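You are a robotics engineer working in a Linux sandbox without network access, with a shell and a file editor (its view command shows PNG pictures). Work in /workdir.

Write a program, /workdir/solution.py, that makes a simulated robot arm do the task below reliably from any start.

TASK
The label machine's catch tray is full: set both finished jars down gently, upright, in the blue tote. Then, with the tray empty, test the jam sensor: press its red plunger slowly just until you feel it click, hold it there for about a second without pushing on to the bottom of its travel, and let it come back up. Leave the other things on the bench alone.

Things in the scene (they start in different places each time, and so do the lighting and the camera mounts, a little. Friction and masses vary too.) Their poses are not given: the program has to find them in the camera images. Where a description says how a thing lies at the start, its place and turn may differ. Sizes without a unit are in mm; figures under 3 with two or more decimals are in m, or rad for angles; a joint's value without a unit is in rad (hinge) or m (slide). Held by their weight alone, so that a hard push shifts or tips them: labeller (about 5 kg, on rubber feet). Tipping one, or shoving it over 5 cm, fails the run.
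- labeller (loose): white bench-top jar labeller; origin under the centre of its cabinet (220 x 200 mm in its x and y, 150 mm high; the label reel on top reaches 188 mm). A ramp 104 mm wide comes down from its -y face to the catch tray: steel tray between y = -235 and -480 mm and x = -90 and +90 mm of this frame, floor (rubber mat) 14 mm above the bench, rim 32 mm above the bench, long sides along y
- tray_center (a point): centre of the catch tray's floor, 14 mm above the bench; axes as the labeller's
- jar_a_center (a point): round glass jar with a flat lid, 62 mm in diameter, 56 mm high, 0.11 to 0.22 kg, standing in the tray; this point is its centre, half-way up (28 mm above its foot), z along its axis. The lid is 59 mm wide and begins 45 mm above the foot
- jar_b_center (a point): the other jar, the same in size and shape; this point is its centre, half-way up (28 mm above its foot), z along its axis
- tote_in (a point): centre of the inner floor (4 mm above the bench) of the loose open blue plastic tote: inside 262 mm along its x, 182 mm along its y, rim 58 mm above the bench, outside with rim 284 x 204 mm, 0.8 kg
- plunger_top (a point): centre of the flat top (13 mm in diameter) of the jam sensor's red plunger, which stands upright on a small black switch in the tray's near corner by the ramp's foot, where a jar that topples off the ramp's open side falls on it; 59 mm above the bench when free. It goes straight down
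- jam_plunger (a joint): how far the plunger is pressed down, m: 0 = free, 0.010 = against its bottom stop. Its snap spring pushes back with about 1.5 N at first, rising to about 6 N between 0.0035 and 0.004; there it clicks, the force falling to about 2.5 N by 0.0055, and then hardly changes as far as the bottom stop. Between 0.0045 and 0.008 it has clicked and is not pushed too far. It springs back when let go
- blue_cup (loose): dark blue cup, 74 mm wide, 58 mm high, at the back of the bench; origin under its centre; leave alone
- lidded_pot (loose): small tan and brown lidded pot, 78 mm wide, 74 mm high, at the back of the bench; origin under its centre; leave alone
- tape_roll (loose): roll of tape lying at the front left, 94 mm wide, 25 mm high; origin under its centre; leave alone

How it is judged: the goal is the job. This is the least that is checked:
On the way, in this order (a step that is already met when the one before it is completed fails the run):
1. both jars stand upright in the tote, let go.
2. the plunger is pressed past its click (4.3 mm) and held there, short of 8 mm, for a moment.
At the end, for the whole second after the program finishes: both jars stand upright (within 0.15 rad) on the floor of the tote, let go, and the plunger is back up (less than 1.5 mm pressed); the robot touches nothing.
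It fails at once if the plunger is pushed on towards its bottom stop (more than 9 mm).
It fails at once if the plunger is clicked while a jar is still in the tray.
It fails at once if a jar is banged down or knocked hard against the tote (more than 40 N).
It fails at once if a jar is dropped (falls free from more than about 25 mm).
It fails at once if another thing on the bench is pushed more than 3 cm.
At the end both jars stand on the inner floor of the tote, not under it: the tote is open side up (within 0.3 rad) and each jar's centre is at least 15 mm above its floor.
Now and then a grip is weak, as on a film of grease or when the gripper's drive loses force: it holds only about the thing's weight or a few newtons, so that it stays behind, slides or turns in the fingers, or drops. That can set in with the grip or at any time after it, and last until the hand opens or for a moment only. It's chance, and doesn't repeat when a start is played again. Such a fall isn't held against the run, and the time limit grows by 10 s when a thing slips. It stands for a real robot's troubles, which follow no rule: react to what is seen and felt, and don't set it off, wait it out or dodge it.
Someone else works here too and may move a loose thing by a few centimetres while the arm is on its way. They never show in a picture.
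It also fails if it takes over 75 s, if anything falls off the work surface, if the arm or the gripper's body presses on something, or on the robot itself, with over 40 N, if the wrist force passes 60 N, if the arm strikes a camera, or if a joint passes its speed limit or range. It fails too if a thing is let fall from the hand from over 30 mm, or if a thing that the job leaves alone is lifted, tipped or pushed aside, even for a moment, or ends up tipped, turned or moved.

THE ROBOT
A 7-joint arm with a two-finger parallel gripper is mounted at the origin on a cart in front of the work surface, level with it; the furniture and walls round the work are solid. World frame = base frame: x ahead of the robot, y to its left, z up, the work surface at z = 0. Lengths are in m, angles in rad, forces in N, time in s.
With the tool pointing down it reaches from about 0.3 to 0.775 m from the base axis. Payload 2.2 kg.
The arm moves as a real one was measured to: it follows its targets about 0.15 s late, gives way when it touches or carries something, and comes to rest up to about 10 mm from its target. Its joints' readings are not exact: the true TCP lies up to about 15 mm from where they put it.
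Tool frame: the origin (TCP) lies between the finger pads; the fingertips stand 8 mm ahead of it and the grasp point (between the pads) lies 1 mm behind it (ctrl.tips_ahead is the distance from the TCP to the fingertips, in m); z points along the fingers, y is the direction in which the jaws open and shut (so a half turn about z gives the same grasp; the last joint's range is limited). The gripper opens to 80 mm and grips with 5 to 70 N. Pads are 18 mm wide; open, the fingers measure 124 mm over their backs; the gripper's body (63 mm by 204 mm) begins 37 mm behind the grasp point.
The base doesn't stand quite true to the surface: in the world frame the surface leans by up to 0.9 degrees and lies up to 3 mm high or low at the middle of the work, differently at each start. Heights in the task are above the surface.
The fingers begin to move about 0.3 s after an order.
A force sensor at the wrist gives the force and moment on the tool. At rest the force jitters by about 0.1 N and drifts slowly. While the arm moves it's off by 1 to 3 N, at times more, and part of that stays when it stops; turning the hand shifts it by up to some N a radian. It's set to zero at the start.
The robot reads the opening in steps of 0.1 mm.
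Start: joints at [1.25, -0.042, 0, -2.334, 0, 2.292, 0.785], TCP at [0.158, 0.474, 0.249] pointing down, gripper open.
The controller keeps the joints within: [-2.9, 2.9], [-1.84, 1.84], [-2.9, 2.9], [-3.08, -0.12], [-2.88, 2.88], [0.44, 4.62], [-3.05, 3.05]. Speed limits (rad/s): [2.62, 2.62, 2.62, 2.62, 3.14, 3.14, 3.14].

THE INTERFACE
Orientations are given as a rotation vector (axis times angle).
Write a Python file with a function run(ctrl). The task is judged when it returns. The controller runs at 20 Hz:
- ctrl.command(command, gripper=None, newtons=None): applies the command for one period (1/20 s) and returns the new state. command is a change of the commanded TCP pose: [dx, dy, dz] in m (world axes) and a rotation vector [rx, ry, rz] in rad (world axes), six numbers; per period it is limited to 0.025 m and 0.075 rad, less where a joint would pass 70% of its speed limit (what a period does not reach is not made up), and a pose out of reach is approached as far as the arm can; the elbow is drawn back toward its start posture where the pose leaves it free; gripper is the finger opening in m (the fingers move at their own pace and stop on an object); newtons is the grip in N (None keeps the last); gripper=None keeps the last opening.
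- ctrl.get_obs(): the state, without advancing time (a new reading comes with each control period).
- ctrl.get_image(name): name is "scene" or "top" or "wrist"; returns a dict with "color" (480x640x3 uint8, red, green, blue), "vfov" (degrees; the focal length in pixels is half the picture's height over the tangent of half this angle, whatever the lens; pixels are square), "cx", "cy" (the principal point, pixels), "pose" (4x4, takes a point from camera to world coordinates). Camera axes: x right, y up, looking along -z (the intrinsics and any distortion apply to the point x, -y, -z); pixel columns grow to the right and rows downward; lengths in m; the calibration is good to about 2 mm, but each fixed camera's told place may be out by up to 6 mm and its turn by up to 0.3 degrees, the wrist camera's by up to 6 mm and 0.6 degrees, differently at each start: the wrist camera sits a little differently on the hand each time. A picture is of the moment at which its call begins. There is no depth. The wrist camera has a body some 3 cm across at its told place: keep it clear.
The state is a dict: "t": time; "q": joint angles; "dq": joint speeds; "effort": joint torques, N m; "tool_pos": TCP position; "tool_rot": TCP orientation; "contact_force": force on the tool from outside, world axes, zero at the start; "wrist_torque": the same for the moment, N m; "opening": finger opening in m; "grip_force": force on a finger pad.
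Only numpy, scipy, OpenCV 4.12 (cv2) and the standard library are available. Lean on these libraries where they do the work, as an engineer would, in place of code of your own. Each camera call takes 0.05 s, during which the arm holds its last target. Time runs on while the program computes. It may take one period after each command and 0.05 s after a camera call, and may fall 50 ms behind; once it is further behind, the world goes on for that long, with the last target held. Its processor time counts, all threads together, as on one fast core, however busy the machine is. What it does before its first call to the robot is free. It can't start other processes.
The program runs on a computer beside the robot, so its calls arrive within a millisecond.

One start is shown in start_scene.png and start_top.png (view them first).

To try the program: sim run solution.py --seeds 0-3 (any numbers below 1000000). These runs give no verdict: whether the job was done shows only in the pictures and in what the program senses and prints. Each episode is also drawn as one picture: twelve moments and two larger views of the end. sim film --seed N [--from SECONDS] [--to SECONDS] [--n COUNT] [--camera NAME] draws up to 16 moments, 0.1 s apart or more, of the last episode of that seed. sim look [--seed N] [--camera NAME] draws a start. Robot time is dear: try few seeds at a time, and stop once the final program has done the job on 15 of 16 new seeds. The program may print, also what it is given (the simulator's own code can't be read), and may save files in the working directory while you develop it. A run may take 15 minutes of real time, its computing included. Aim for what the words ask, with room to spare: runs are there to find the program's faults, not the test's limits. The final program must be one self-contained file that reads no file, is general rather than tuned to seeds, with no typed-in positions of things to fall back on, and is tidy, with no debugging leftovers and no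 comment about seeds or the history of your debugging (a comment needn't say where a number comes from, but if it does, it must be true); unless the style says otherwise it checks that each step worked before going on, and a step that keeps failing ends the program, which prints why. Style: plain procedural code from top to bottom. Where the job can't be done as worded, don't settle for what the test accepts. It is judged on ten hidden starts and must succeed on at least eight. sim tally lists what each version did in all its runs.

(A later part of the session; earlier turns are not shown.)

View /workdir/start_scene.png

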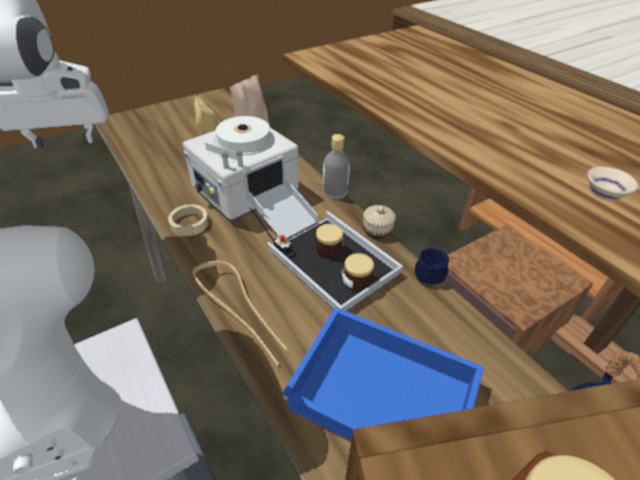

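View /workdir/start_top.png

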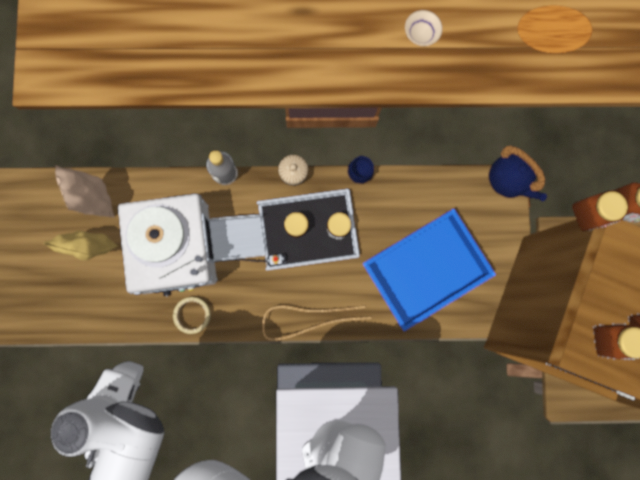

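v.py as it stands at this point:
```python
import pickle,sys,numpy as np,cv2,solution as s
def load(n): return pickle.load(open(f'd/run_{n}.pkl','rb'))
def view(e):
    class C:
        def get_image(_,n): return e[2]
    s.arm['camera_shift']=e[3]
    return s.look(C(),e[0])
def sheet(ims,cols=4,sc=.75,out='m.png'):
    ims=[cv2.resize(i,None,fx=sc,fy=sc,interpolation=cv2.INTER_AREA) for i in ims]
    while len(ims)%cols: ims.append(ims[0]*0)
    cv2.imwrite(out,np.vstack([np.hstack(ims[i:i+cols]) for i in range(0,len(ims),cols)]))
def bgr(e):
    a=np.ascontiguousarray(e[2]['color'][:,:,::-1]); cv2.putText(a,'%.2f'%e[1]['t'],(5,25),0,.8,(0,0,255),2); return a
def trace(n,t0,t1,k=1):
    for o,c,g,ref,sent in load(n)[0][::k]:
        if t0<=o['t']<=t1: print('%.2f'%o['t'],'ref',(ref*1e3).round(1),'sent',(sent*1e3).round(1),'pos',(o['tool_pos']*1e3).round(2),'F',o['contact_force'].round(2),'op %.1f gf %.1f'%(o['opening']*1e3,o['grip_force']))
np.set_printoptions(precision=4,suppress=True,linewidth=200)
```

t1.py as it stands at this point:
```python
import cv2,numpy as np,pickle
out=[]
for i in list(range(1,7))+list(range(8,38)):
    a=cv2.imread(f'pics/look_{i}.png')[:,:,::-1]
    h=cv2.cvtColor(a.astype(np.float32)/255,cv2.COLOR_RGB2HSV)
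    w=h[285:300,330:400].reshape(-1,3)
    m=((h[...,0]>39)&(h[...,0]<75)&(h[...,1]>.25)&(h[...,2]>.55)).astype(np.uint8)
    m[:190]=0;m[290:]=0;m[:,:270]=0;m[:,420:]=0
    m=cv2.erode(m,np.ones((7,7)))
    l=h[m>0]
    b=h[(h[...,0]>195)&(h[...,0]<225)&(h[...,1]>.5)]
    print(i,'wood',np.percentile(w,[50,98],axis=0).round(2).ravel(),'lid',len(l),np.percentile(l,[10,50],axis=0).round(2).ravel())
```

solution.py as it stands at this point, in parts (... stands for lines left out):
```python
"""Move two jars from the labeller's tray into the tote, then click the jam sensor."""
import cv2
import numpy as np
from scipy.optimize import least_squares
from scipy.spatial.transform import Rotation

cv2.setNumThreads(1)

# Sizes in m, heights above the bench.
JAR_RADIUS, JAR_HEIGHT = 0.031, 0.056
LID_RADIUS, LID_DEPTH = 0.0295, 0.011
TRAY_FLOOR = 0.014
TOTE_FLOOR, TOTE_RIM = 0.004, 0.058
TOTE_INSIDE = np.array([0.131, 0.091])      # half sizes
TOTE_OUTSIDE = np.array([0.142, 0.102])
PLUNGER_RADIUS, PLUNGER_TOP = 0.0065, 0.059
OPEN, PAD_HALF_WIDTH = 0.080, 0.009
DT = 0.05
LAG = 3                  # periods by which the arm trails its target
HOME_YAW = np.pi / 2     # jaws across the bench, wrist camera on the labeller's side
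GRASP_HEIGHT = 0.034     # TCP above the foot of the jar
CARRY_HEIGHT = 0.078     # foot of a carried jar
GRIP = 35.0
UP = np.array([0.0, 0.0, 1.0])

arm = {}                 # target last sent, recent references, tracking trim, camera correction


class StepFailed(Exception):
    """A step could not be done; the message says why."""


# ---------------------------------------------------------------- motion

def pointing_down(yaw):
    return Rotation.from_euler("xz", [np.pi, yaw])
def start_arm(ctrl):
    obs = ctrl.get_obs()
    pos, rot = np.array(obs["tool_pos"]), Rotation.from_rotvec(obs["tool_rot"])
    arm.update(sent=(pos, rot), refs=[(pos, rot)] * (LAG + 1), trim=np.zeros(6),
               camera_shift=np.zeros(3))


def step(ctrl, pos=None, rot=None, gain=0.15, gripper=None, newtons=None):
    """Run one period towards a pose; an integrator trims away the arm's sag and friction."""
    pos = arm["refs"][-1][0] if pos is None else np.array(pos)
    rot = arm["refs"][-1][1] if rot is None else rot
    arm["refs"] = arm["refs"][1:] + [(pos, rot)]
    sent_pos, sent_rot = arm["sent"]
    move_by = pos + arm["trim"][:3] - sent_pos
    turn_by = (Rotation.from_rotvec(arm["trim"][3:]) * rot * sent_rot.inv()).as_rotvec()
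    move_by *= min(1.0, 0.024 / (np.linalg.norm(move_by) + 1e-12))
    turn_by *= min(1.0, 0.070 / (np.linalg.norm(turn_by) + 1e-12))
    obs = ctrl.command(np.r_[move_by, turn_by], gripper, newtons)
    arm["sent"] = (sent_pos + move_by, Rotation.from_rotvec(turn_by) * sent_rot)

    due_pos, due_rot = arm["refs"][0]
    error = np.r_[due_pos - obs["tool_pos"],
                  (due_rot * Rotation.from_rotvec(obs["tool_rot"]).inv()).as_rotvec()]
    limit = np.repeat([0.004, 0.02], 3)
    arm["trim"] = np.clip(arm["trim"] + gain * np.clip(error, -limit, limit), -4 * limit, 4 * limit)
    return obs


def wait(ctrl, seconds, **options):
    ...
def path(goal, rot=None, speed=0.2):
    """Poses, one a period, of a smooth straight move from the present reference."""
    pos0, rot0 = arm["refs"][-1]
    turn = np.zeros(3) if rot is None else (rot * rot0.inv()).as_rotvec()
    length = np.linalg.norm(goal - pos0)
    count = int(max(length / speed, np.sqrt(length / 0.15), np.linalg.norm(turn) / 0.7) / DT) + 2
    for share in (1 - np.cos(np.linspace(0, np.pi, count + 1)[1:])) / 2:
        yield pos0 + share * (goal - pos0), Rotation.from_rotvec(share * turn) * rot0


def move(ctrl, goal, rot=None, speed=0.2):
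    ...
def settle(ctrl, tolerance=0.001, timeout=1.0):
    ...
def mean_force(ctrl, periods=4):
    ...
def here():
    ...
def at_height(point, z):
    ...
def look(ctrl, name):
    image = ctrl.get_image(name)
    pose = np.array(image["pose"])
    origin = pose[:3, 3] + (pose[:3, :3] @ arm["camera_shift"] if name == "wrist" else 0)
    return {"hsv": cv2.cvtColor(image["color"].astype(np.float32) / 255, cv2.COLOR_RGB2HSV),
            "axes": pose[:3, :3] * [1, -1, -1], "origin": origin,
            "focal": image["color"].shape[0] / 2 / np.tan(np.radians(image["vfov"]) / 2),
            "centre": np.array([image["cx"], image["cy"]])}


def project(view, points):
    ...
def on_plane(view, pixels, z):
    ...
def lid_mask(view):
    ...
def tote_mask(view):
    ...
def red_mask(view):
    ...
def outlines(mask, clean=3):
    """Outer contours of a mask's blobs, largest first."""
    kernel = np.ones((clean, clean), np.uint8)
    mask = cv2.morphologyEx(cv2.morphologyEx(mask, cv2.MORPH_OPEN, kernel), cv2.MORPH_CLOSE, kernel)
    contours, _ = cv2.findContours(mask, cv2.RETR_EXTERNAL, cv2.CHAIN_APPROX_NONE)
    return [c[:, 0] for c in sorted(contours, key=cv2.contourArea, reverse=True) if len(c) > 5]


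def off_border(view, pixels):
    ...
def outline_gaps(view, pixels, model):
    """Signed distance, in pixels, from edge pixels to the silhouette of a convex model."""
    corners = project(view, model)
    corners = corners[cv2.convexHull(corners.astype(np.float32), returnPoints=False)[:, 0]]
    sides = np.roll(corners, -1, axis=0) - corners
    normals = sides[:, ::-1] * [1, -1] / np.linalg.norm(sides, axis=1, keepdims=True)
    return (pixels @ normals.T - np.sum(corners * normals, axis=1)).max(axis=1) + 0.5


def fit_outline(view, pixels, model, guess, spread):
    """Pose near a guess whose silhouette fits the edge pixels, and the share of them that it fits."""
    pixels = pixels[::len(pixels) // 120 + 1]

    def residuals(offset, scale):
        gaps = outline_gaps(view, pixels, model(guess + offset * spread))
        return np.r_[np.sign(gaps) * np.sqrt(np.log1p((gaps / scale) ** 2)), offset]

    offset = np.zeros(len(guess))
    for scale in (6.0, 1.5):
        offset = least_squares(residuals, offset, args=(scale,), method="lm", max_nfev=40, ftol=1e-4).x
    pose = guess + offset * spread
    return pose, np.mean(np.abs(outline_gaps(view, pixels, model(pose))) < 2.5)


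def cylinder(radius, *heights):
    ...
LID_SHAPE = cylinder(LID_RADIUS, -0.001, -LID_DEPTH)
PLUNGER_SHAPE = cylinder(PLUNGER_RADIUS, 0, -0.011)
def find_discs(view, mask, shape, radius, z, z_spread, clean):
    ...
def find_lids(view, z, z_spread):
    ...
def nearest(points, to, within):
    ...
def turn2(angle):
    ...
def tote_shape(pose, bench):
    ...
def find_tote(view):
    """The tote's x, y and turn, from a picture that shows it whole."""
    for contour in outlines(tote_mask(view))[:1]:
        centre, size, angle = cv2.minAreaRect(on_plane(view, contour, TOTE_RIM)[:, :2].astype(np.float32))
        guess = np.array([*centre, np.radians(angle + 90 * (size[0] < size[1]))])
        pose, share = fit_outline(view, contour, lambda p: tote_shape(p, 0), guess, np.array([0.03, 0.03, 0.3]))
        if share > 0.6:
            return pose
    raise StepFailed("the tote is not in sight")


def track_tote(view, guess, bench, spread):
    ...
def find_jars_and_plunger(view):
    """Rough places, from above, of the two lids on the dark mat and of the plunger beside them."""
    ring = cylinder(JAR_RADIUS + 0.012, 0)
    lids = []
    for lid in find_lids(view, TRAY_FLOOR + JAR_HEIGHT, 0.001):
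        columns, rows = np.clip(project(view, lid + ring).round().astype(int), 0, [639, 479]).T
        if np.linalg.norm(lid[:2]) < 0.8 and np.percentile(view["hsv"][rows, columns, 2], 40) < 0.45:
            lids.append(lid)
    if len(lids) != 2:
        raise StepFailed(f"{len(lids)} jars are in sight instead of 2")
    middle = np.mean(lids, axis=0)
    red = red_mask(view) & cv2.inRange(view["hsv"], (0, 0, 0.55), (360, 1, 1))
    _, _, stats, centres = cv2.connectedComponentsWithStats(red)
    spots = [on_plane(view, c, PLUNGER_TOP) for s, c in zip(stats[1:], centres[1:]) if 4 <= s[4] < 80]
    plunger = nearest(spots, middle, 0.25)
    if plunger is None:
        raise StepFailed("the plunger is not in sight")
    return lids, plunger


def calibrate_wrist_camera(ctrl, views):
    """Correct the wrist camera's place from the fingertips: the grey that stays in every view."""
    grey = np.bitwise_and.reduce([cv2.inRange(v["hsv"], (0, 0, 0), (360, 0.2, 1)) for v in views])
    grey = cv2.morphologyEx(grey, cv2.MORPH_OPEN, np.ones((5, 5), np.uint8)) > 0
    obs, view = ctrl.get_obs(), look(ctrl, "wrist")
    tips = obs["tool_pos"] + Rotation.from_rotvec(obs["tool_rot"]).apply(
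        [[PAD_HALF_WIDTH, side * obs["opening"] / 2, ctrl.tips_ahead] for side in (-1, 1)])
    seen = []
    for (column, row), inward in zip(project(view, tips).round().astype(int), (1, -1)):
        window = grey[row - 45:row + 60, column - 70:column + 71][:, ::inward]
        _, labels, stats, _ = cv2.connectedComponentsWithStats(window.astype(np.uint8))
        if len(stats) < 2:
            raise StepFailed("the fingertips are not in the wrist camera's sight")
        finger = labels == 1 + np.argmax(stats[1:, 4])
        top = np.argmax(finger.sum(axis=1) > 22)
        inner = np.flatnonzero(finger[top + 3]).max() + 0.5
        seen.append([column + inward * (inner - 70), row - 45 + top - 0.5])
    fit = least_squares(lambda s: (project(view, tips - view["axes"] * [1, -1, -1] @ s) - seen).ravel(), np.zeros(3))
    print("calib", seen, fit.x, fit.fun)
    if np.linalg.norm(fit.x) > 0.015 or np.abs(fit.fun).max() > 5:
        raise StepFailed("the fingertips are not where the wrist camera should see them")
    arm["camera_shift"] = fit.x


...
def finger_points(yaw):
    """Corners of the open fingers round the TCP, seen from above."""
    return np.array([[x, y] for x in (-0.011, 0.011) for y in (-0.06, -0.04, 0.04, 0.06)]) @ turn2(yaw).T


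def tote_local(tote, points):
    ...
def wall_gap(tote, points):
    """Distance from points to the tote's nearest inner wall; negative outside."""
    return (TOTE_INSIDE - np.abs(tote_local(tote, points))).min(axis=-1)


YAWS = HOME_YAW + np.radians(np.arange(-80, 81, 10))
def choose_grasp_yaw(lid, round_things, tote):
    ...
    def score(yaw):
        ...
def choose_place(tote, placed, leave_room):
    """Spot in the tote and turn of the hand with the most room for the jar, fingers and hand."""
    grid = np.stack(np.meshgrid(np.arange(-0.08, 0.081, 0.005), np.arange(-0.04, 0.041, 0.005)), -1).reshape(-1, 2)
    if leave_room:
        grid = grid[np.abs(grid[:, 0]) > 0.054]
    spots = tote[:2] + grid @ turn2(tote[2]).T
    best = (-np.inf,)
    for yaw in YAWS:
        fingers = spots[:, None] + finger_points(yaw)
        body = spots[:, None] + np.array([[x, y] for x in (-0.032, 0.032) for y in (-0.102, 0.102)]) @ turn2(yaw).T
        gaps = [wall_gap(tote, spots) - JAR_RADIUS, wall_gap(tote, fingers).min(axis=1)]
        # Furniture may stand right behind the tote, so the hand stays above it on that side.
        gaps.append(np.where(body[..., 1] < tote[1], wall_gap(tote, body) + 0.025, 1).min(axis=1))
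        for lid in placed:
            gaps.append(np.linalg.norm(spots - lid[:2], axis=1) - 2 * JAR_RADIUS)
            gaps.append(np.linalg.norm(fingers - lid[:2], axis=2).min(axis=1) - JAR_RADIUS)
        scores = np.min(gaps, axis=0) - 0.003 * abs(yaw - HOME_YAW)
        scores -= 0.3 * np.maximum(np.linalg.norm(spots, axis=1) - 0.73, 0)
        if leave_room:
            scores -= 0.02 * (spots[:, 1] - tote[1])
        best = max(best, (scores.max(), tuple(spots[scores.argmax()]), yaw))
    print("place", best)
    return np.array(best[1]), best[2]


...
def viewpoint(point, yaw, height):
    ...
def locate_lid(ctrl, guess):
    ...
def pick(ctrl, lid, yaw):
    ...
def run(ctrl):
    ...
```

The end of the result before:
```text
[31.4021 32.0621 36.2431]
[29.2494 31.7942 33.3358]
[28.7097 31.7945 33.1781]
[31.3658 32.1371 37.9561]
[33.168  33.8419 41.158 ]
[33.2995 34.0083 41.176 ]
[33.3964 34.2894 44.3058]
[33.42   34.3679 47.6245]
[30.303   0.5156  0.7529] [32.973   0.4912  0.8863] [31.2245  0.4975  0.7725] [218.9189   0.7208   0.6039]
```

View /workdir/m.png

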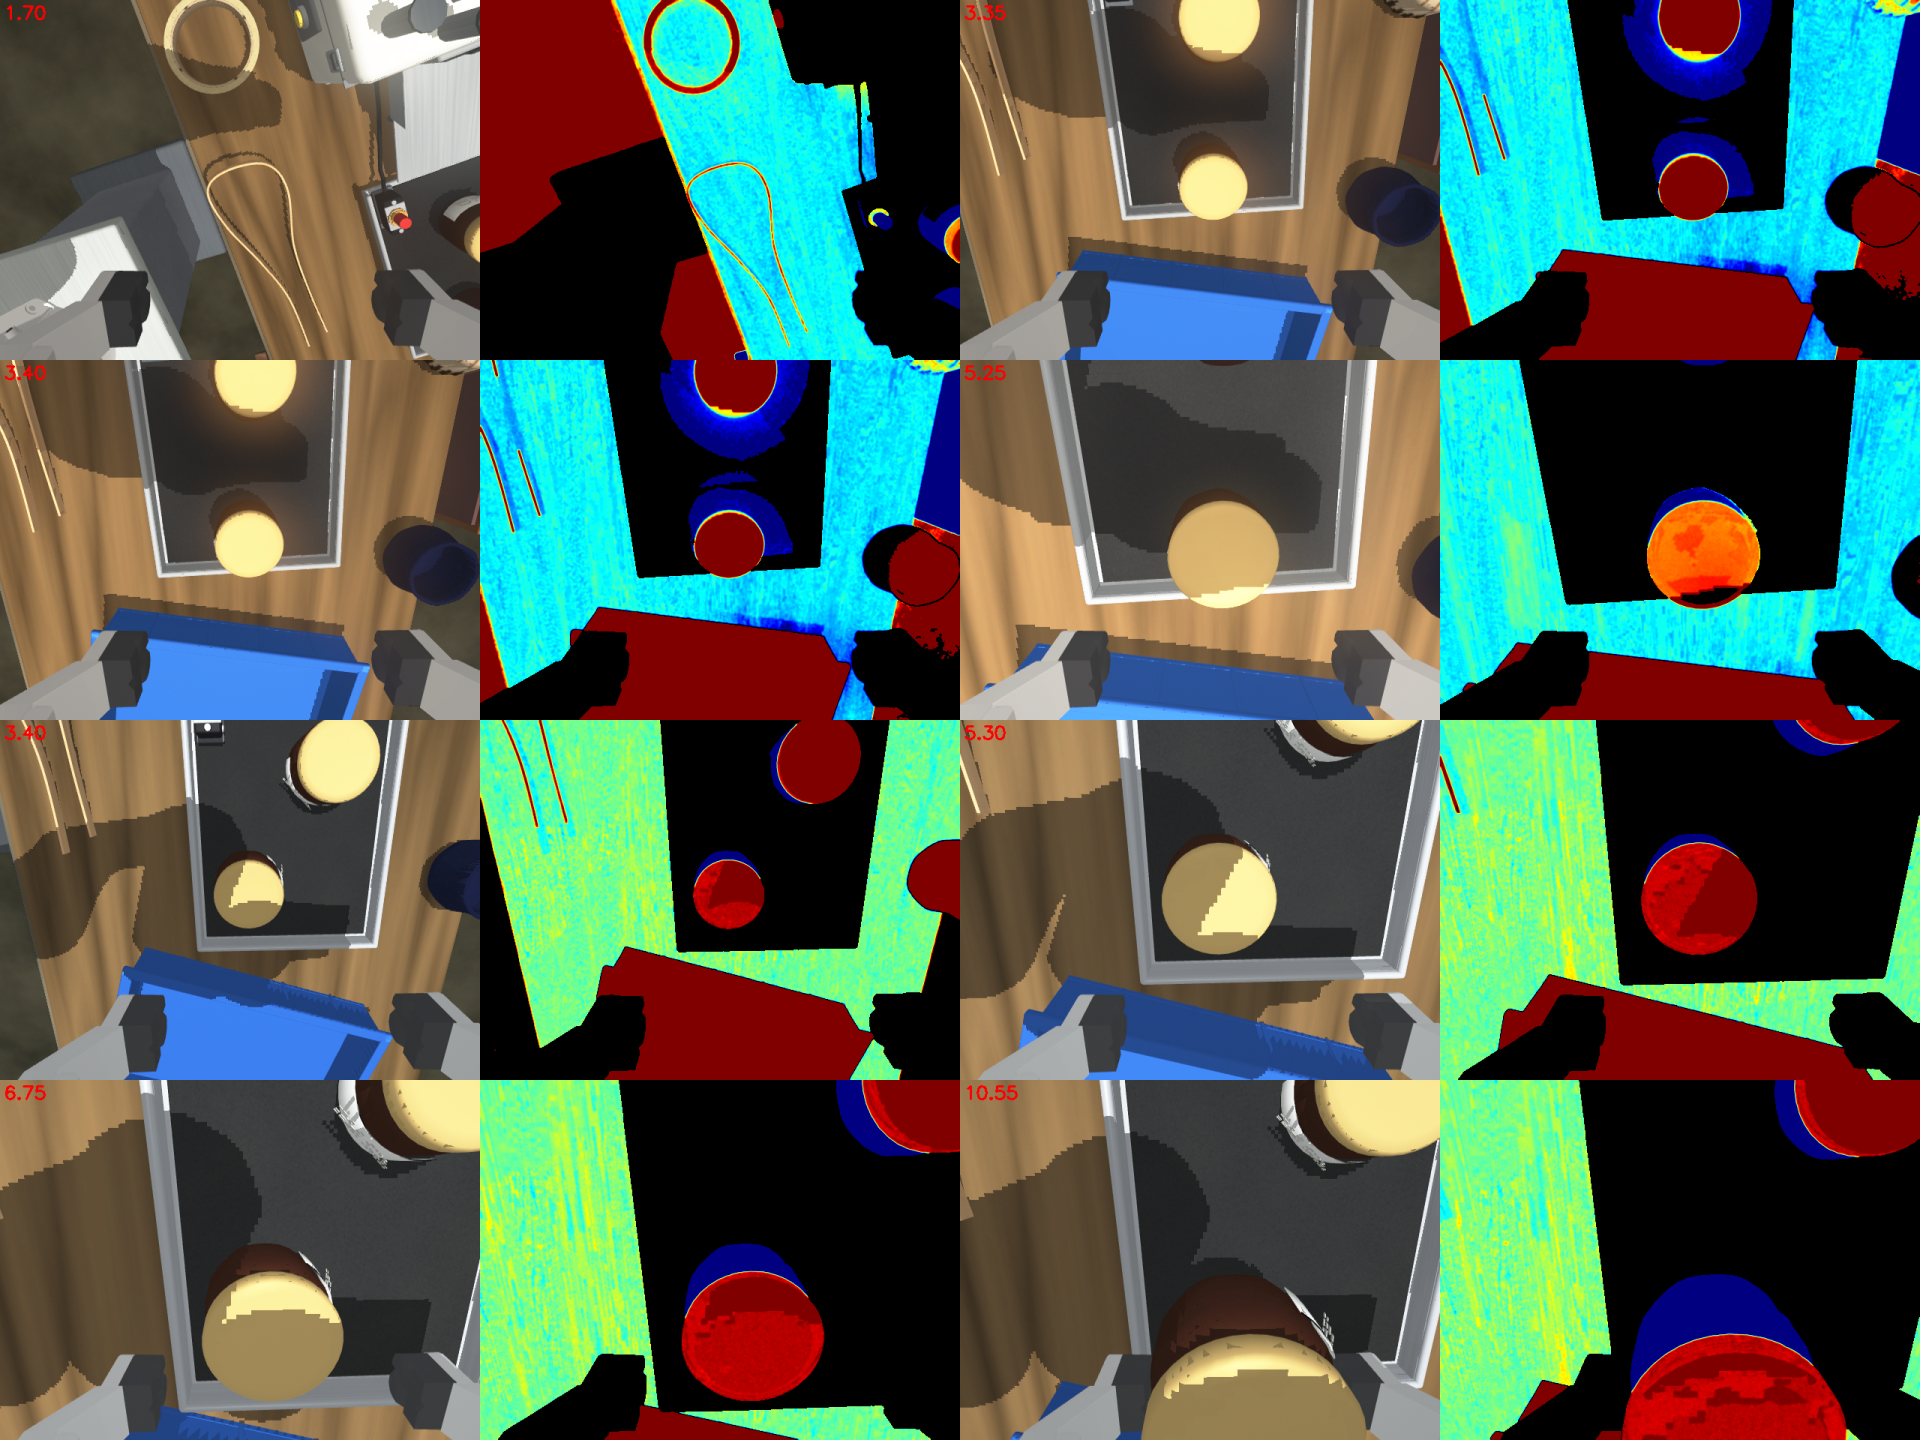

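```bash
cd /workdir; cat > solution.py <<'E'
"""Move two jars from the labeller's tray into the tote, then click the jam sensor.

The top camera gives rough places. The wrist camera, calibrated on the fingertips, measures
each thing from close by. The wrist force tells when a jar has landed and when the plunger clicks.
"""
import cv2
import numpy as np
from scipy.optimize import least_squares, linear_sum_assignment
from scipy.spatial.transform import Rotation

cv2.setNumThreads(1)

# Sizes in m, heights above the bench.
JAR_RADIUS, JAR_HEIGHT = 0.031, 0.056
LID_RADIUS, LID_DEPTH = 0.0295, 0.011
TRAY_FLOOR = 0.014
TOTE_FLOOR, TOTE_RIM = 0.004, 0.058
TOTE_INSIDE = np.array([0.131, 0.091])      # half sizes
TOTE_OUTSIDE = np.array([0.142, 0.102])
PLUNGER_RADIUS, PLUNGER_TOP = 0.0065, 0.059
SWITCH_RADIUS = 0.024
PEAK_DEPTH = 0.0038      # travel at which the plunger pushes back hardest
OPEN, PAD_HALF_WIDTH = 0.080, 0.009

DT = 0.05
LAG = 3                  # periods by which the arm trails its target
HOME_YAW = np.pi / 2     # jaws across the bench, wrist camera on the labeller's side
YAWS = HOME_YAW + np.radians(np.arange(-80, 81, 10))
GRASP_HEIGHT = 0.034     # TCP above the foot of the jar
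CARRY_HEIGHT = 0.078     # foot of a carried jar
GRIP = 35.0
TRIES = 4
UP = np.array([0.0, 0.0, 1.0])

arm = {}                 # target last sent, recent references, tracking trim, camera correction
wood_hue = {}            # hue of the bench in each camera


class StepFailed(Exception):
    """A step could not be done; the message says why."""


# ---------------------------------------------------------------- motion

def pointing_down(yaw):
    return Rotation.from_euler("xz", [np.pi, yaw])


def at_height(point, z):
    return np.array([point[0], point[1], z])


def apart(a, b):
    """Distance seen from above."""
    return np.linalg.norm(np.asarray(a)[..., :2] - np.asarray(b)[..., :2], axis=-1)


def here():
    return arm["refs"][-1][0].copy()


def hand_yaw():
    forward = arm["refs"][-1][1].apply([1, 0, 0])
    return np.arctan2(forward[1], forward[0])


def start_arm(ctrl):
    obs = ctrl.get_obs()
    pose = np.array(obs["tool_pos"]), Rotation.from_rotvec(obs["tool_rot"])
    arm.update(sent=pose, refs=[pose] * (LAG + 1), trim=np.zeros(6), camera_shift=np.zeros(3))


def step(ctrl, pos=None, rot=None, gain=0.15, gripper=None, newtons=None):
    """Run one period towards a pose; an integrator trims away the arm's sag and friction."""
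    pos = here() if pos is None else pos
    rot = arm["refs"][-1][1] if rot is None else rot
    arm["refs"] = arm["refs"][1:] + [(pos, rot)]
    sent_pos, sent_rot = arm["sent"]
    move_by = pos + arm["trim"][:3] - sent_pos
    turn_by = (Rotation.from_rotvec(arm["trim"][3:]) * rot * sent_rot.inv()).as_rotvec()
    move_by *= min(1.0, 0.024 / (np.linalg.norm(move_by) + 1e-12))
    turn_by *= min(1.0, 0.070 / (np.linalg.norm(turn_by) + 1e-12))
    obs = ctrl.command(np.r_[move_by, turn_by], gripper, newtons)
    arm["sent"] = (sent_pos + move_by, Rotation.from_rotvec(turn_by) * sent_rot)

    due_pos, due_rot = arm["refs"][0]
    error = np.r_[due_pos - obs["tool_pos"],
                  (due_rot * Rotation.from_rotvec(obs["tool_rot"]).inv()).as_rotvec()]
    limit = np.repeat([0.004, 0.02], 3)
    arm["trim"] = np.clip(arm["trim"] + gain * np.clip(error, -limit, limit), -4 * limit, 4 * limit)
    return obs


def wait(ctrl, seconds, **options):
    for _ in range(round(seconds / DT)):
        obs = step(ctrl, **options)
    return obs


def stop(ctrl):
    """Take the place the hand has reached as its target."""
    arm["refs"] = [(np.array(ctrl.get_obs()["tool_pos"]), arm["refs"][-1][1])] * (LAG + 1)


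def path(goal, yaw=None, speed=0.2):
    """Poses, one a period, of a smooth straight move from the present reference."""
    pos0, rot0 = arm["refs"][-1]
    turn = np.zeros(3) if yaw is None else (pointing_down(yaw) * rot0.inv()).as_rotvec()
    length = np.linalg.norm(goal - pos0)
    count = int(max(length / speed, np.sqrt(length / 0.2), np.linalg.norm(turn) / 0.8) / DT) + 2
    shares = (1 - np.cos(np.linspace(0, np.pi, count + 1)[1:])) / 2
    return [(pos0 + s * (goal - pos0), Rotation.from_rotvec(s * turn) * rot0) for s in shares]


def move(ctrl, goal, yaw=None, speed=0.2, guard=12.0):
    """Move in a straight line, stopping if the force against the motion grows by `guard` newtons."""
    before = np.array(ctrl.get_obs()["contact_force"])
    back = (here() - goal) / (np.linalg.norm(here() - goal) + 1e-9)
    for pos, rot in path(goal, yaw, speed):
        if (step(ctrl, pos, rot)["contact_force"] - before) @ back > guard:
            stop(ctrl)
            raise StepFailed("the hand met something on its way")


def settle(ctrl, tolerance=0.0012, timeout=0.8):
    wait(ctrl, LAG * DT)
    for _ in range(round(timeout / DT)):
        if np.linalg.norm(step(ctrl)["tool_pos"] - here()) < tolerance:
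            break


def mean_lift(ctrl, periods=4):
    """Upward force on the tool, averaged while the hand rests."""
    return np.mean([step(ctrl, gain=0)["contact_force"][2] for _ in range(periods)])


# ---------------------------------------------------------------- vision

def look(ctrl, name):
    image = ctrl.get_image(name)
    pose = np.array(image["pose"])
    axes = pose[:3, :3] * [1, -1, -1]
    colour = image["color"].astype(np.float32) / 255
    if name == "wrist":
        colour = cv2.blur(colour, (3, 3))
    return {"name": name, "hsv": cv2.cvtColor(colour, cv2.COLOR_RGB2HSV), "axes": axes,
            "origin": pose[:3, 3] + (axes @ arm["camera_shift"] if name == "wrist" else 0),
            "focal": colour.shape[0] / 2 / np.tan(np.radians(image["vfov"]) / 2),
            "centre": np.array([image["cx"], image["cy"]])}


def project(view, points):
    local = (np.asarray(points) - view["origin"]) @ view["axes"]
    return view["centre"] + view["focal"] * local[..., :2] / local[..., 2:]


def sample(view, picture, points):
    """A picture's values where the given world points show."""
    columns, rows = np.clip(project(view, points).round().astype(int), 0, np.array(picture.shape[1::-1]) - 1).T
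    return picture[rows, columns]


def on_plane(view, pixels, z):
    flat = (np.asarray(pixels, float) - view["centre"]) / view["focal"]
    rays = np.concatenate([flat, np.ones_like(flat[..., :1])], axis=-1) @ view["axes"].T
    return view["origin"] + rays * (z - view["origin"][2]) / rays[..., 2:]


def learn_wood_hue(view):
    warm = cv2.inRange(view["hsv"], (22, 0.35, 0.25), (45, 0.8, 0.95)) > 0
    wood_hue[view["name"]] = float(np.median(view["hsv"][warm, 0]))


def wood_mask(view):
    hue = wood_hue[view["name"]]
    return cv2.inRange(view["hsv"], (hue - 10, 0.3, 0.1), (hue + 3.5, 0.8, 1))


def lid_mask(view, margin=3.5):
    """The lids are a few degrees of hue yellower than the bench, and pale where they glare."""
    hue = wood_hue[view["name"]] + margin
    return (cv2.inRange(view["hsv"], (hue, 0.25, 0.25), (75, 0.7, 1))
            | cv2.inRange(view["hsv"], (hue, 0.1, 0.9), (75, 0.7, 1)))


def tote_mask(view):
    return cv2.inRange(view["hsv"], (198, 0.45, 0.2), (226, 1, 1))


def red_mask(view, brightness):
    return (cv2.inRange(view["hsv"], (0, 0.45, brightness), (18, 1, 1))
            | cv2.inRange(view["hsv"], (340, 0.45, brightness), (360, 1, 1)))


def outlines(mask):
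    """Outer contours of a mask's blobs, largest first."""
    kernel = np.ones((3, 3), np.uint8)
    mask = cv2.morphologyEx(cv2.morphologyEx(mask, cv2.MORPH_OPEN, kernel), cv2.MORPH_CLOSE, kernel)
    contours, _ = cv2.findContours(mask, cv2.RETR_EXTERNAL, cv2.CHAIN_APPROX_NONE)
    return [c[:, 0] for c in sorted(contours, key=cv2.contourArea, reverse=True) if len(c) > 30]


def off_border(view, pixels):
    rows, columns = view["hsv"].shape[:2]
    return pixels[np.all((pixels > 2) & (pixels < [columns - 3, rows - 3]), axis=1)]


def outline_gaps(view, pixels, model):
    """Signed distance, in pixels, from edge pixels to the silhouette of a convex model."""
    corners = project(view, model)
    corners = corners[cv2.convexHull(corners.astype(np.float32), returnPoints=False)[:, 0]]
    sides = np.roll(corners, -1, axis=0) - corners
    normals = sides[:, ::-1] * [1, -1] / np.linalg.norm(sides, axis=1, keepdims=True)
    return (pixels @ normals.T - np.sum(corners * normals, axis=1)).max(axis=1) + 0.5


def fit_outline(view, pixels, model, guess, spread):
    """Pose near a guess whose silhouette fits the edge pixels, and the share of them that it fits."""
    pixels = pixels[::len(pixels) // 120 + 1]

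    def residuals(offset, scale):
        gaps = outline_gaps(view, pixels, model(guess + offset * spread))
        return np.r_[np.sign(gaps) * np.sqrt(np.log1p((gaps / scale) ** 2)), offset]

    offset = np.zeros(len(guess))
    for scale in (8.0, 1.5):
        offset = least_squares(residuals, offset, args=(scale,), method="lm", max_nfev=40, ftol=1e-4).x
    pose = guess + offset * spread
    return pose, np.mean(np.abs(outline_gaps(view, pixels, model(pose))) < 2.5)


def cylinder(radius, *heights):
    angles = np.linspace(0, 2 * np.pi, 36, endpoint=False)
    return np.array([[radius * np.cos(a), radius * np.sin(a), z] for z in heights for a in angles])


def find_cylinders(view, mask, radius, depth, z, z_spread):
    """Top centres of the upright cylinders of one size whose tops are at about height z."""
    shape, found = cylinder(radius, -0.0005, -depth), []
    for contour in outlines(mask)[:15]:
        flat = on_plane(view, contour, z)[:, :2].astype(np.float32)
        centre, size = cv2.minEnclosingCircle(flat)
        edge = off_border(view, contour)
        if size > 1.8 * radius or cv2.contourArea(flat) < 1.7 * radius ** 2 or len(edge) < 0.6 * len(contour):
            continue
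        top, share = fit_outline(view, edge, lambda p: shape + p, at_height(centre, z),
                                 np.array([0.03, 0.03, z_spread]))
        if share > 0.65 and abs(top[2] - z) < 0.028:
            found.append(top)
    return found


def find_lids(view, z, z_spread):
    lids = []
    for margin in (3.5, 9.0):    # the stricter one parts a bright lid from overexposed wood
        found = find_cylinders(view, lid_mask(view, margin), LID_RADIUS, LID_DEPTH, z, z_spread)
        lids += [p for p in found if all(apart(p, known) > JAR_RADIUS for known in lids)]
    return lids


def turn2(angle):
    return np.array([[np.cos(angle), -np.sin(angle)], [np.sin(angle), np.cos(angle)]])


def tote_shape(tote):
    """Corners of the tote, whose pose is x, y, height of the bench under it, and turn."""
    corners = np.array([[1, 1], [1, -1], [-1, -1], [-1, 1]])
    levels = [(TOTE_OUTSIDE, TOTE_RIM), (TOTE_OUTSIDE, TOTE_RIM - 0.005), (TOTE_INSIDE + 0.003, 0)]
    return np.vstack([np.c_[tote[:2] + corners * half @ turn2(tote[3]).T, np.full(4, tote[2] + z)]
                      for half, z in levels])


def find_tote(view):
    """The tote's pose, from a picture that shows it whole."""
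    for contour in outlines(tote_mask(view))[:1]:
        centre, size, angle = cv2.minAreaRect(on_plane(view, contour, TOTE_RIM)[:, :2].astype(np.float32))
        guess = np.array([*centre, 0, np.radians(angle + 90 * (size[0] < size[1]))])
        tote, share = fit_outline(view, contour, tote_shape, guess, np.array([0.03, 0.03, 0.001, 0.3]))
        if share > 0.6:
            return tote
    raise StepFailed("the tote is not in sight")


def track_tote(view, guess):
    """Update the tote's pose from the parts of its outline that show against the bench."""
    edge = off_border(view, np.vstack([np.zeros((0, 2), int)] + outlines(tote_mask(view))[:4]))
    wood = cv2.dilate(cv2.erode(wood_mask(view), np.ones((3, 3), np.uint8)), np.ones((11, 11), np.uint8))
    edge = edge[wood[edge[:, 1], edge[:, 0]] > 0]
    if len(edge) < 50:
        return guess
    tote, share = fit_outline(view, edge, tote_shape, guess, np.array([0.02, 0.02, 0.002, 0.08]))
    print("track", view["name"], len(edge), share, tote - guess)  # DBG
    return tote if share > 0.6 and apart(tote, guess) < 0.08 else guess


def find_jars(view):
    """Rough places, from above, of the two lids that show against the tray's dark mat."""
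    ring = cylinder(JAR_RADIUS + 0.012, 0)
    jars = [lid for lid in find_lids(view, TRAY_FLOOR + JAR_HEIGHT, 0.001)
            if apart(lid, [0, 0]) < 0.8 and np.percentile(sample(view, view["hsv"], lid + ring)[:, 2], 40) < 0.45
            and np.median(sample(view, view["hsv"], lid + ring / 3)[:, 1]) > 0.27]
    if len(jars) != 2:
        raise StepFailed(f"{len(jars)} jars are in sight instead of 2")
    return jars


def find_plunger(view, jars):
    """Rough place, from above, of the brightest red spot near the jars."""
    red = red_mask(view, 0.4) > 0
    spots = on_plane(view, np.argwhere(red)[:, ::-1], PLUNGER_TOP)
    near = (apart(spots, np.mean(jars, axis=0)) < 0.2) & np.all([apart(spots, j) > 0.045 for j in jars], axis=0)
    if not near.any():
        raise StepFailed("the plunger is not in sight")
    return spots[near][np.argmax(view["hsv"][red][near, 1:].prod(axis=1))]


def calibrate_wrist_camera(ctrl, views):
    """Correct the wrist camera's place from the fingertips: the grey that stays in every view."""
    obs, view = ctrl.get_obs(), look(ctrl, "wrist")
    learn_wood_hue(view)
    grey = np.bitwise_and.reduce([cv2.inRange(v["hsv"], (0, 0, 0), (360, 0.25, 1)) for v in views + [view]])
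    grey = cv2.morphologyEx(grey, cv2.MORPH_OPEN, np.ones((5, 5), np.uint8))
    tips = obs["tool_pos"] + Rotation.from_rotvec(obs["tool_rot"]).apply(
        [[PAD_HALF_WIDTH, side * obs["opening"] / 2, ctrl.tips_ahead] for side in (-1, 1)])
    seen = []
    for (column, row), inward in zip(project(view, tips).round().astype(int), (1, -1)):
        window = grey[row - 45:row + 60, column - 70:column + 71][:, ::inward]
        _, labels, stats, _ = cv2.connectedComponentsWithStats(np.ascontiguousarray(window))
        if len(stats) < 2:
            raise StepFailed("the fingertips are not in the wrist camera's sight")
        finger = labels == 1 + np.argmax(stats[1:, cv2.CC_STAT_AREA])
        top = np.argmax(finger.sum(axis=1) > 22)
        inner = np.flatnonzero(finger[top + 3]).max() + 0.5
        seen.append([column + inward * (inner - 70), row - 45 + top - 0.5])
    fit = least_squares(lambda shift: (project(view, tips - view["axes"] @ shift) - seen).ravel(), np.zeros(3))
    print("calib", np.ravel(seen), fit.x, fit.fun, wood_hue)  # DBG
    if np.linalg.norm(fit.x) < 0.012 and np.abs(fit.fun).max() < 5:
        arm["camera_shift"] = fit.x
    else:
        print("The fingertips are not clear in the picture; using the wrist camera's told place.")


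def update_jars(ctrl, jars, index, reach):
    """Update the jars that the wrist camera sees within reach of their last places; is this one among them?"""
    lids = find_lids(look(ctrl, "wrist"), jars[index][2], 0.02)
    print("lids %.1f" % ctrl.get_obs()["t"], lids, jars[index])  # DBG
    if not lids:
        return False
    distances = np.array([apart(lids, jar) for jar in jars])
    matches = [(j, k) for j, k in zip(*linear_sum_assignment(distances)) if distances[j, k] < reach]
    for j, k in matches:
        jars[j] = lids[k]
    return any(j == index for j, _ in matches)


def lid_edge_in_hand(ctrl):
    """How far the held jar's lid seems to reach from the TCP towards the wrist camera."""
    obs, view = ctrl.get_obs(), look(ctrl, "wrist")
    reach = np.arange(0.015, 0.07, 0.00025)
    line = obs["tool_pos"] + Rotation.from_rotvec(obs["tool_rot"]).apply(
        np.outer(reach, [1, 0, 0]) + [0, 0, GRASP_HEIGHT - JAR_HEIGHT])
    on_lid = sample(view, lid_mask(view, -3.0), line) > 0
    off_lid = np.convolve(on_lid, np.ones(8), "valid") == 0
    return reach[np.argmax(off_lid)] if off_lid.any() else reach[-1]


# ---------------------------------------------------------------- planning

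def finger_points(yaw):
    """Corners of the open fingers round the TCP, seen from above."""
    return np.array([[x, y] for x in (-0.011, 0.011) for y in (-0.06, -0.04, 0.04, 0.06)]) @ turn2(yaw).T


def wall_gap(tote, points):
    """Distance from points to the tote's nearest inner wall; negative outside."""
    return (TOTE_INSIDE - np.abs((np.asarray(points)[..., :2] - tote[:2]) @ turn2(tote[3]))).min(axis=-1)


def choose_grasp_yaw(lid, other, plunger, tote):
    """Turn of the hand that keeps the open fingers clear of the other jar, the switch and the tote."""
    def score(yaw):
        fingers = lid[:2] + finger_points(yaw)
        walls = wall_gap(tote, fingers)
        gap = min(0.025, apart(fingers, other).min() - JAR_RADIUS, apart(fingers, plunger).min() - SWITCH_RADIUS,
                  walls.min() if wall_gap(tote, lid) > 0 else -walls.max() - 0.011)
        return gap - 0.005 * abs(yaw - HOME_YAW)
    return max(YAWS, key=score)


def choose_place(tote, other, present=None):
    """Spot in the tote and turn of the hand with the most room for the jar, fingers and hand."""
    grid = np.mgrid[-0.09:0.091:0.005, -0.045:0.046:0.005].reshape(2, -1).T
    first = wall_gap(tote, other) < 0
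    if first:
        grid = grid[np.abs(grid[:, 0]) > 0.054]
    spots = tote[:2] + grid @ turn2(tote[3]).T
    best = (-np.inf,)
    for yaw in YAWS:
        fingers = spots[:, None] + finger_points(yaw)
        body = spots[:, None] + np.array([[x, y] for x in (-0.032, 0.032) for y in (-0.102, 0.102)]) @ turn2(yaw).T
        scores = np.min([
            wall_gap(tote, spots) - JAR_RADIUS,
            wall_gap(tote, fingers).min(axis=1),
            apart(spots, other) - 2 * JAR_RADIUS,
            apart(fingers, other).min(axis=1) - JAR_RADIUS,
            # Furniture may stand right behind the tote, so the hand hardly overhangs that side.
            np.where(body[..., 1] < tote[1], wall_gap(tote, body) + 0.025, 1).min(axis=1)], axis=0)
        scores -= 0.004 * abs(yaw - HOME_YAW) + 0.3 * np.maximum(apart(spots, [0, 0]) - 0.72, 0)
        if present is not None:
            scores -= 0.15 * apart(spots, present) + 0.02 * abs(yaw - hand_yaw())
        elif first:     # the far end, so that the second jar need not pass over this one
            scores -= 0.02 * (spots[:, 1] - tote[1])
        best = max(best, (scores.max(), tuple(spots[scores.argmax()]), yaw))
    print("place", np.r_[best[0], best[1], best[2]])  # DBG
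    return np.array(best[1]), best[2]


def viewpoint(point, yaw, height):
    """TCP place from which the wrist camera has a point clear of the fingers in its picture."""
    return point + np.array([-0.025 * np.cos(yaw), -0.025 * np.sin(yaw), height])


# ---------------------------------------------------------------- jars

def search_jar(ctrl, jars, index):
    """Look for a standing jar round its last place, from ever higher."""
    for height, reach in ((0.07, 0.06), (0.18, 0.2)):
        move(ctrl, viewpoint(jars[index], hand_yaw(), height))
        settle(ctrl, 0.004)
        if update_jars(ctrl, jars, index, reach):
            return
    raise StepFailed("the jar is not to be seen standing anywhere near")


def grasp(ctrl, jars, index, plunger, tote):
    """Centre the open hand over the jar, lower it and grip."""
    for _ in range(TRIES):
        aim = jars[index]
        move(ctrl, aim + 0.028 * UP, choose_grasp_yaw(aim, jars[1 - index], plunger, tote))
        settle(ctrl, 0.002)
        if not update_jars(ctrl, jars, index, 0.06):
            search_jar(ctrl, jars, index)
        elif apart(jars[index], aim) < 0.004:
            break
    else:
        raise StepFailed("the hand could not be centred over the jar")
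    move(ctrl, jars[index] + (GRASP_HEIGHT - JAR_HEIGHT) * UP, speed=0.055, guard=6.0)
    settle(ctrl)
    obs = wait(ctrl, 0.8, gain=0, gripper=0.0, newtons=GRIP)
    print("grip %.1f" % obs["t"], obs["opening"], obs["grip_force"], obs["contact_force"])  # DBG
    if abs(obs["opening"] - 2 * JAR_RADIUS) > 0.005 or obs["grip_force"] < GRIP / 2:
        raise StepFailed("the fingers have no firm grip on the jar")


def carry(ctrl, goal, yaw, edge):
    """Move with the jar, watching it; False as soon as it shifts in the fingers or the grip fades."""
    for count, (pos, rot) in enumerate(path(goal, yaw, 0.22)):
        obs = step(ctrl, pos, rot)
        shift = lid_edge_in_hand(ctrl) - edge if count % 3 == 2 else 0
        if obs["grip_force"] < GRIP / 2 or abs(shift) > 0.002:
            print("SLIP %.2f" % obs["t"], obs["grip_force"], obs["opening"], shift, obs["tool_pos"])  # DBG
            return False
        if np.linalg.norm(obs["contact_force"][:2]) > 10:
            stop(ctrl)
            raise StepFailed("the jar met something on its way")
    return True


def set_down(ctrl, floor, margin):
    """Lower the jar to `margin` above a floor, then slowly until the floor is felt to bear it."""
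    rest = floor + GRASP_HEIGHT
    if here()[2] > rest + margin:
        move(ctrl, at_height(here(), rest + margin), speed=0.1, guard=6.0)
    wait(ctrl, LAG * DT)
    hanging = mean_lift(ctrl, 3)
    while here()[2] > rest - 0.014:
        obs = step(ctrl, here() - 0.001 * UP, gain=0)
        if obs["contact_force"][2] - hanging > 3.0 and mean_lift(ctrl) - hanging > 3.0:
            break
    print("down %.1f" % obs["t"], obs["tool_pos"][2] - rest, hanging, obs["contact_force"])  # DBG


def let_go(ctrl):
    """Open the hand and lift it straight clear."""
    wait(ctrl, 0.4, gain=0, gripper=OPEN)
    for _ in range(round(1.5 / DT)):
        if step(ctrl, gain=0)["opening"] > OPEN - 0.003:
            break
    move(ctrl, here() + 0.055 * UP)


def transfer(ctrl, jars, index, tote, bench):
    """Take the gripped jar to the tote and set it down; after a slip, at the nearer end of the way."""
    start, height = here(), bench + CARRY_HEIGHT + GRASP_HEIGHT
    edge = lid_edge_in_hand(ctrl)
    firm = carry(ctrl, at_height(start, height), None, edge)
    tote[:] = track_tote(look(ctrl, "top"), tote * [1, 1, 0, 1])
    spot, yaw = choose_place(tote, jars[1 - index])
    firm = firm and carry(ctrl, at_height(spot, height), yaw, edge)
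    if firm:
        wait(ctrl, 0.2)
        rough = track_tote(look(ctrl, "top"), tote)
        tote[:] = track_tote(look(ctrl, "wrist"), rough * [1, 1, 0, 1] + [0, 0, bench, 0])
        spot, yaw = choose_place(tote, jars[1 - index], spot)
        firm = carry(ctrl, at_height(spot, height), yaw, edge)
    if firm:
        set_down(ctrl, bench + TOTE_FLOOR, 0.012)
    elif ctrl.get_obs()["opening"] > 2 * LID_RADIUS - 0.004:
        print("The jar slips in the fingers; setting it down.")
        back = apart(here(), start) < apart(here(), spot)
        move(ctrl, at_height(start if back else spot, here()[2]))
        set_down(ctrl, start[2] - GRASP_HEIGHT if back else bench + TOTE_FLOOR, 0.035)
    else:
        print("The jar has slipped out of the fingers.")


def stands_in_tote(lid, tote, bench):
    return wall_gap(tote, lid) > JAR_RADIUS / 2 and abs(lid[2] - bench - TOTE_FLOOR - JAR_HEIGHT) < 0.014


def move_jar(ctrl, jars, index, plunger, tote):
    """Bring one jar from the tray into the tote; returns the bench's height as the arm measures it."""
    search_jar(ctrl, jars, index)
    bench = jars[index][2] - JAR_HEIGHT - TRAY_FLOOR
    for _ in range(TRIES):
        try:
            grasp(ctrl, jars, index, plunger, tote)
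            transfer(ctrl, jars, index, tote, bench)
        except StepFailed as why:
            print(f"Jar {index + 1}: {why}.")
            if ctrl.get_obs()["grip_force"] > 1:
                set_down(ctrl, bench, 0.07)
        jars[index] = at_height(here(), bench + TOTE_FLOOR + JAR_HEIGHT)
        let_go(ctrl)
        search_jar(ctrl, jars, index)
        if stands_in_tote(jars[index], tote, bench):
            return bench
    raise StepFailed(f"jar {index + 1} is not in the tote after {TRIES} tries")


# ---------------------------------------------------------------- plunger

def aim_at_plunger(ctrl, plunger):
    """Come down over the plunger in two looks, with the fingers shut; returns the centre of its top."""
    step(ctrl, gripper=0.0, newtons=GRIP)
    for height, reach in ((0.07, 0.08), (0.036, 0.02)):
        move(ctrl, plunger + height * UP, HOME_YAW, 0.25)
        settle(ctrl, 0.002)
        view = look(ctrl, "wrist")
        found = find_cylinders(view, red_mask(view, 0.2), PLUNGER_RADIUS, 0.011, plunger[2], 0.001)
        print("plunger", found, plunger)  # DBG
        found = [p for p in found if apart(p, plunger) < reach]
        if not found:
            raise StepFailed("the plunger is not in the wrist camera's sight")
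        plunger = min(found, key=lambda p: apart(p, plunger))
    return plunger


def click(ctrl, plunger):
    """Press until the force falls away after its peak, hold for a second, and let go."""
    touch = plunger[2] + ctrl.tips_ahead
    move(ctrl, at_height(plunger, touch + 0.006), speed=0.05)
    settle(ctrl, 0.0008, 1.0)
    free = mean_lift(ctrl, 6)

    peak, peak_z = 0.0, touch
    while True:
        obs = step(ctrl, here() - 0.00017 * UP, gain=0)
        force, z = obs["contact_force"][2] - free, obs["tool_pos"][2]
        if force > peak:
            peak, peak_z = force, z
        if peak > 4.0 and force < peak - 0.9 and z < peak_z - 0.0005:
            break
        if force > 9.0 or z < touch - 0.011 or here()[2] < touch - 0.022:
            raise StepFailed("no click was felt")

    # The arm is springy: as the force falls it would run on towards the stop unless eased back.
    top = peak_z + PEAK_DEPTH
    print("click %.2f" % obs["t"], peak, top - touch, top - z)  # DBG
    step(ctrl, here() + 0.0021 * UP, gain=0)
    held, depth = 0.0, 0.006
    for _ in range(round(3.0 / DT)):
        nudge = 0.0002 if depth > 0.0072 else -0.0001 if depth < 0.0053 else 0.0
        obs = step(ctrl, here() + nudge * UP, gain=0)
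        force, depth = obs["contact_force"][2] - free, top - obs["tool_pos"][2]
        held = held + DT if 0.0048 < depth < 0.0078 and force > 1.0 else 0.0
        if held >= 1.0:
            break
    else:
        raise StepFailed("the plunger could not be held just past its click")
    print("held", depth, force)  # DBG

    rising = [step(ctrl, here() + 0.0007 * UP, gain=np.array([0.3, 0.3, 0, 0, 0, 0])) for _ in range(28)]
    free = mean_lift(ctrl)
    followed = [o["tool_pos"][2] for o in rising if o["contact_force"][2] - free > 0.7]
    print("up", top - max(followed, default=0))  # DBG
    return top - max(followed, default=0.0) < 0.0015


def test_jam_sensor(ctrl, plunger):
    for _ in range(TRIES - 1):
        try:
            plunger = aim_at_plunger(ctrl, plunger)
            came_back = click(ctrl, plunger)
            break
        except StepFailed as why:
            print(f"Jam sensor: {why}.")
        finally:
            move(ctrl, here() + 0.04 * UP)
    else:
        raise StepFailed("the jam sensor could not be tested")
    if not came_back:
        raise StepFailed("the plunger clicked but was not felt to come back up")


# ---------------------------------------------------------------- the job

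def run(ctrl):
    try:
        start_arm(ctrl)
        top = look(ctrl, "top")
        learn_wood_hue(top)
        tote = find_tote(top)
        jars = sorted(find_jars(top), key=lambda lid: apart(lid, tote))
        plunger = find_plunger(top, jars)
        print(jars, plunger, tote)  # DBG

        views = [look(ctrl, "wrist")]
        for count, (pos, rot) in enumerate(path(at_height(jars[0], 0.25), HOME_YAW, 0.28)):
            step(ctrl, pos, rot)
            if count % 15 == 14:
                views.append(look(ctrl, "wrist"))
        calibrate_wrist_camera(ctrl, views)

        for index in range(2):
            bench = move_jar(ctrl, jars, index, plunger, tote)
        print("Both jars stand in the tote.")

        test_jam_sensor(ctrl, plunger + bench * UP)
        print("The jam sensor clicked, was held for a second and came back up.")
    except StepFailed as why:
        print(f"Stopped: {why}.")
E
sed -i 's/^    log=\[\]; ims=\[\]/    log=[]; ims=[]; np.set_printoptions(precision=4,suppress=True,linewidth=200)/' wrap.txt
cat > t3.py <<'E'
from v import *
import time
e0=load(2240155)[1][0]
for i in list(range(1,7))+list(range(8,38)):
    im=dict(e0[2]); im['color']=cv2.imread(f'pics/look_{i}.png')[:,:,::-1].copy()
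    t=time.time()
    v=view(('top',None,im,0)); s.learn_wood_hue(v)
    try:
        T=s.find_tote(v); J=s.find_jars(v); P=s.find_plunger(v,J); print(i,round(s.wood_hue['top'],1),T,J[0][:2],J[1][:2],s.project(v,P).round(),round(time.time()-t,2))
    except s.StepFailed as e: print(i,e)
E
python3 t3.py
```

```text
1 33.6 [ 0.5063 -0.3308 -0.0006  2.8492] [ 0.5193 -0.1193] [ 0.5852 -0.015 ] [337. 264.] 0.05
2 33.5 [ 0.561  -0.2785  0.0002  3.0042] [0.5863 0.0667] [ 0.5862 -0.0648] [307. 259.] 0.14
3 33.6 [ 0.5477 -0.2356 -0.0009  0.1869] [0.5735 0.1515] [0.5886 0.0319] [279. 263.] 0.08
4 1 jars are in sight instead of 2
5 33.3 [ 0.5092 -0.2552 -0.0002  3.1097] [0.5481 0.0613] [ 0.4809 -0.0665] [308. 277.] 0.06
6 32.8 [ 0.4721 -0.2627 -0.0011  3.1316] [0.5388 0.0217] [ 0.4876 -0.0703] [311. 268.] 0.05
8 3 jars are in sight instead of 2
9 33.1 [ 0.5271 -0.2276  0.      2.2529] [0.5715 0.1245] [0.5482 0.0241] [270. 264.] 0.06
10 33.1 [ 0.5847 -0.2075 -0.0009  2.112 ] [0.5516 0.1365] [0.5427 0.0426] [268. 269.] 0.05
11 33.0 [ 0.5242 -0.2498 -0.0007  2.3953] [0.6028 0.1092] [0.632  0.0176] [295. 252.] 0.04
12 3 jars are in sight instead of 2
13 32.9 [ 0.5078 -0.2799 -0.0002  3.0975] [0.5001 0.0136] [ 0.5343 -0.0807] [314. 281.] 0.09
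14 3 jars are in sight instead of 2
15 3 jars are in sight instead of 2
16 32.7 [ 0.541  -0.296   0.0001  1.2805] [0.5576 0.1013] [0.6062 0.0163] [286. 266.] 0.07
17 32.6 [ 0.5406 -0.2681  0.0002  3.0363] [0.5461 0.0674] [ 0.5709 -0.0383] [298. 264.] 0.07
18 33.8 [ 0.5414 -0.2097 -0.001   1.4691] [0.563  0.0143] [0.5643 0.1141] [281. 255.] 0.06
19 32.8 [ 0.5919 -0.2418  0.0001  0.045 ] [0.5752 0.0919] [ 0.5885 -0.0313] [293. 258.] 0.05
20 33.4 [ 0.5156 -0.2451 -0.0009  2.0942] [0.5107 0.0152] [0.5739 0.137 ] [278. 264.] 0.08
21 32.8 [ 0.595  -0.2177 -0.001   2.8653] [0.5926 0.0789] [0.5545 0.1688] [274. 268.] 0.08
22 3 jars are in sight instead of 2
23 3 jars are in sight instead of 2
24 32.5 [ 0.4461 -0.2316 -0.0011  1.1973] [0.5454 0.0867] [0.5867 0.0013] [290. 264.] 0.07
25 32.7 [ 0.4665 -0.2045 -0.001   2.9544] [ 0.4994 -0.0161] [0.5541 0.0876] [295. 273.] 0.07
26 32.5 [ 0.456  -0.232  -0.0001  3.0417] [0.5758 0.0747] [ 0.5869 -0.0358] [297. 261.] 0.05
27 32.2 [ 0.5339 -0.2456 -0.0011  2.8412] [0.5942 0.1033] [ 0.5758 -0.0175] [291. 257.] 0.06
28 33.1 [ 0.5295 -0.1929 -0.0009  0.1345] [0.5589 0.1105] [0.5447 0.0031] [281. 270.] 0.06
29 1 jars are in sight instead of 2
30 32.7 [ 0.5526 -0.2542 -0.0004  2.1924] [0.5657 0.123 ] [0.6301 0.0422] [278. 259.] 0.05
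31 33.2 [ 0.5112 -0.2442 -0.0008  2.1415] [0.5263 0.1226] [ 0.5136 -0.0082] [287. 279.] 0.06
32 32.7 [ 0.5668 -0.2562 -0.0011  1.6997] [0.5567 0.0307] [0.5935 0.1109] [279. 256.] 0.05
33 3 jars are in sight instead of 2
34 33.2 [ 0.5631 -0.2353 -0.0006  1.0575] [0.5222 0.1063] [0.5741 0.0306] [279. 268.] 0.04
35 32.6 [ 0.5101 -0.3309 -0.0005  2.5781] [0.5262 0.0519] [ 0.5296 -0.0444] [300. 276.] 0.03
36 32.2 [ 0.5502 -0.3156 -0.0001  2.7972] [0.5272 0.0484] [ 0.5287 -0.0476] [300. 271.] 0.05
37 33.7 [ 0.5038 -0.2891 -0.0009  2.9513] [0.5882 0.0228] [ 0.5954 -0.0779] [321. 260.] 0.05
```

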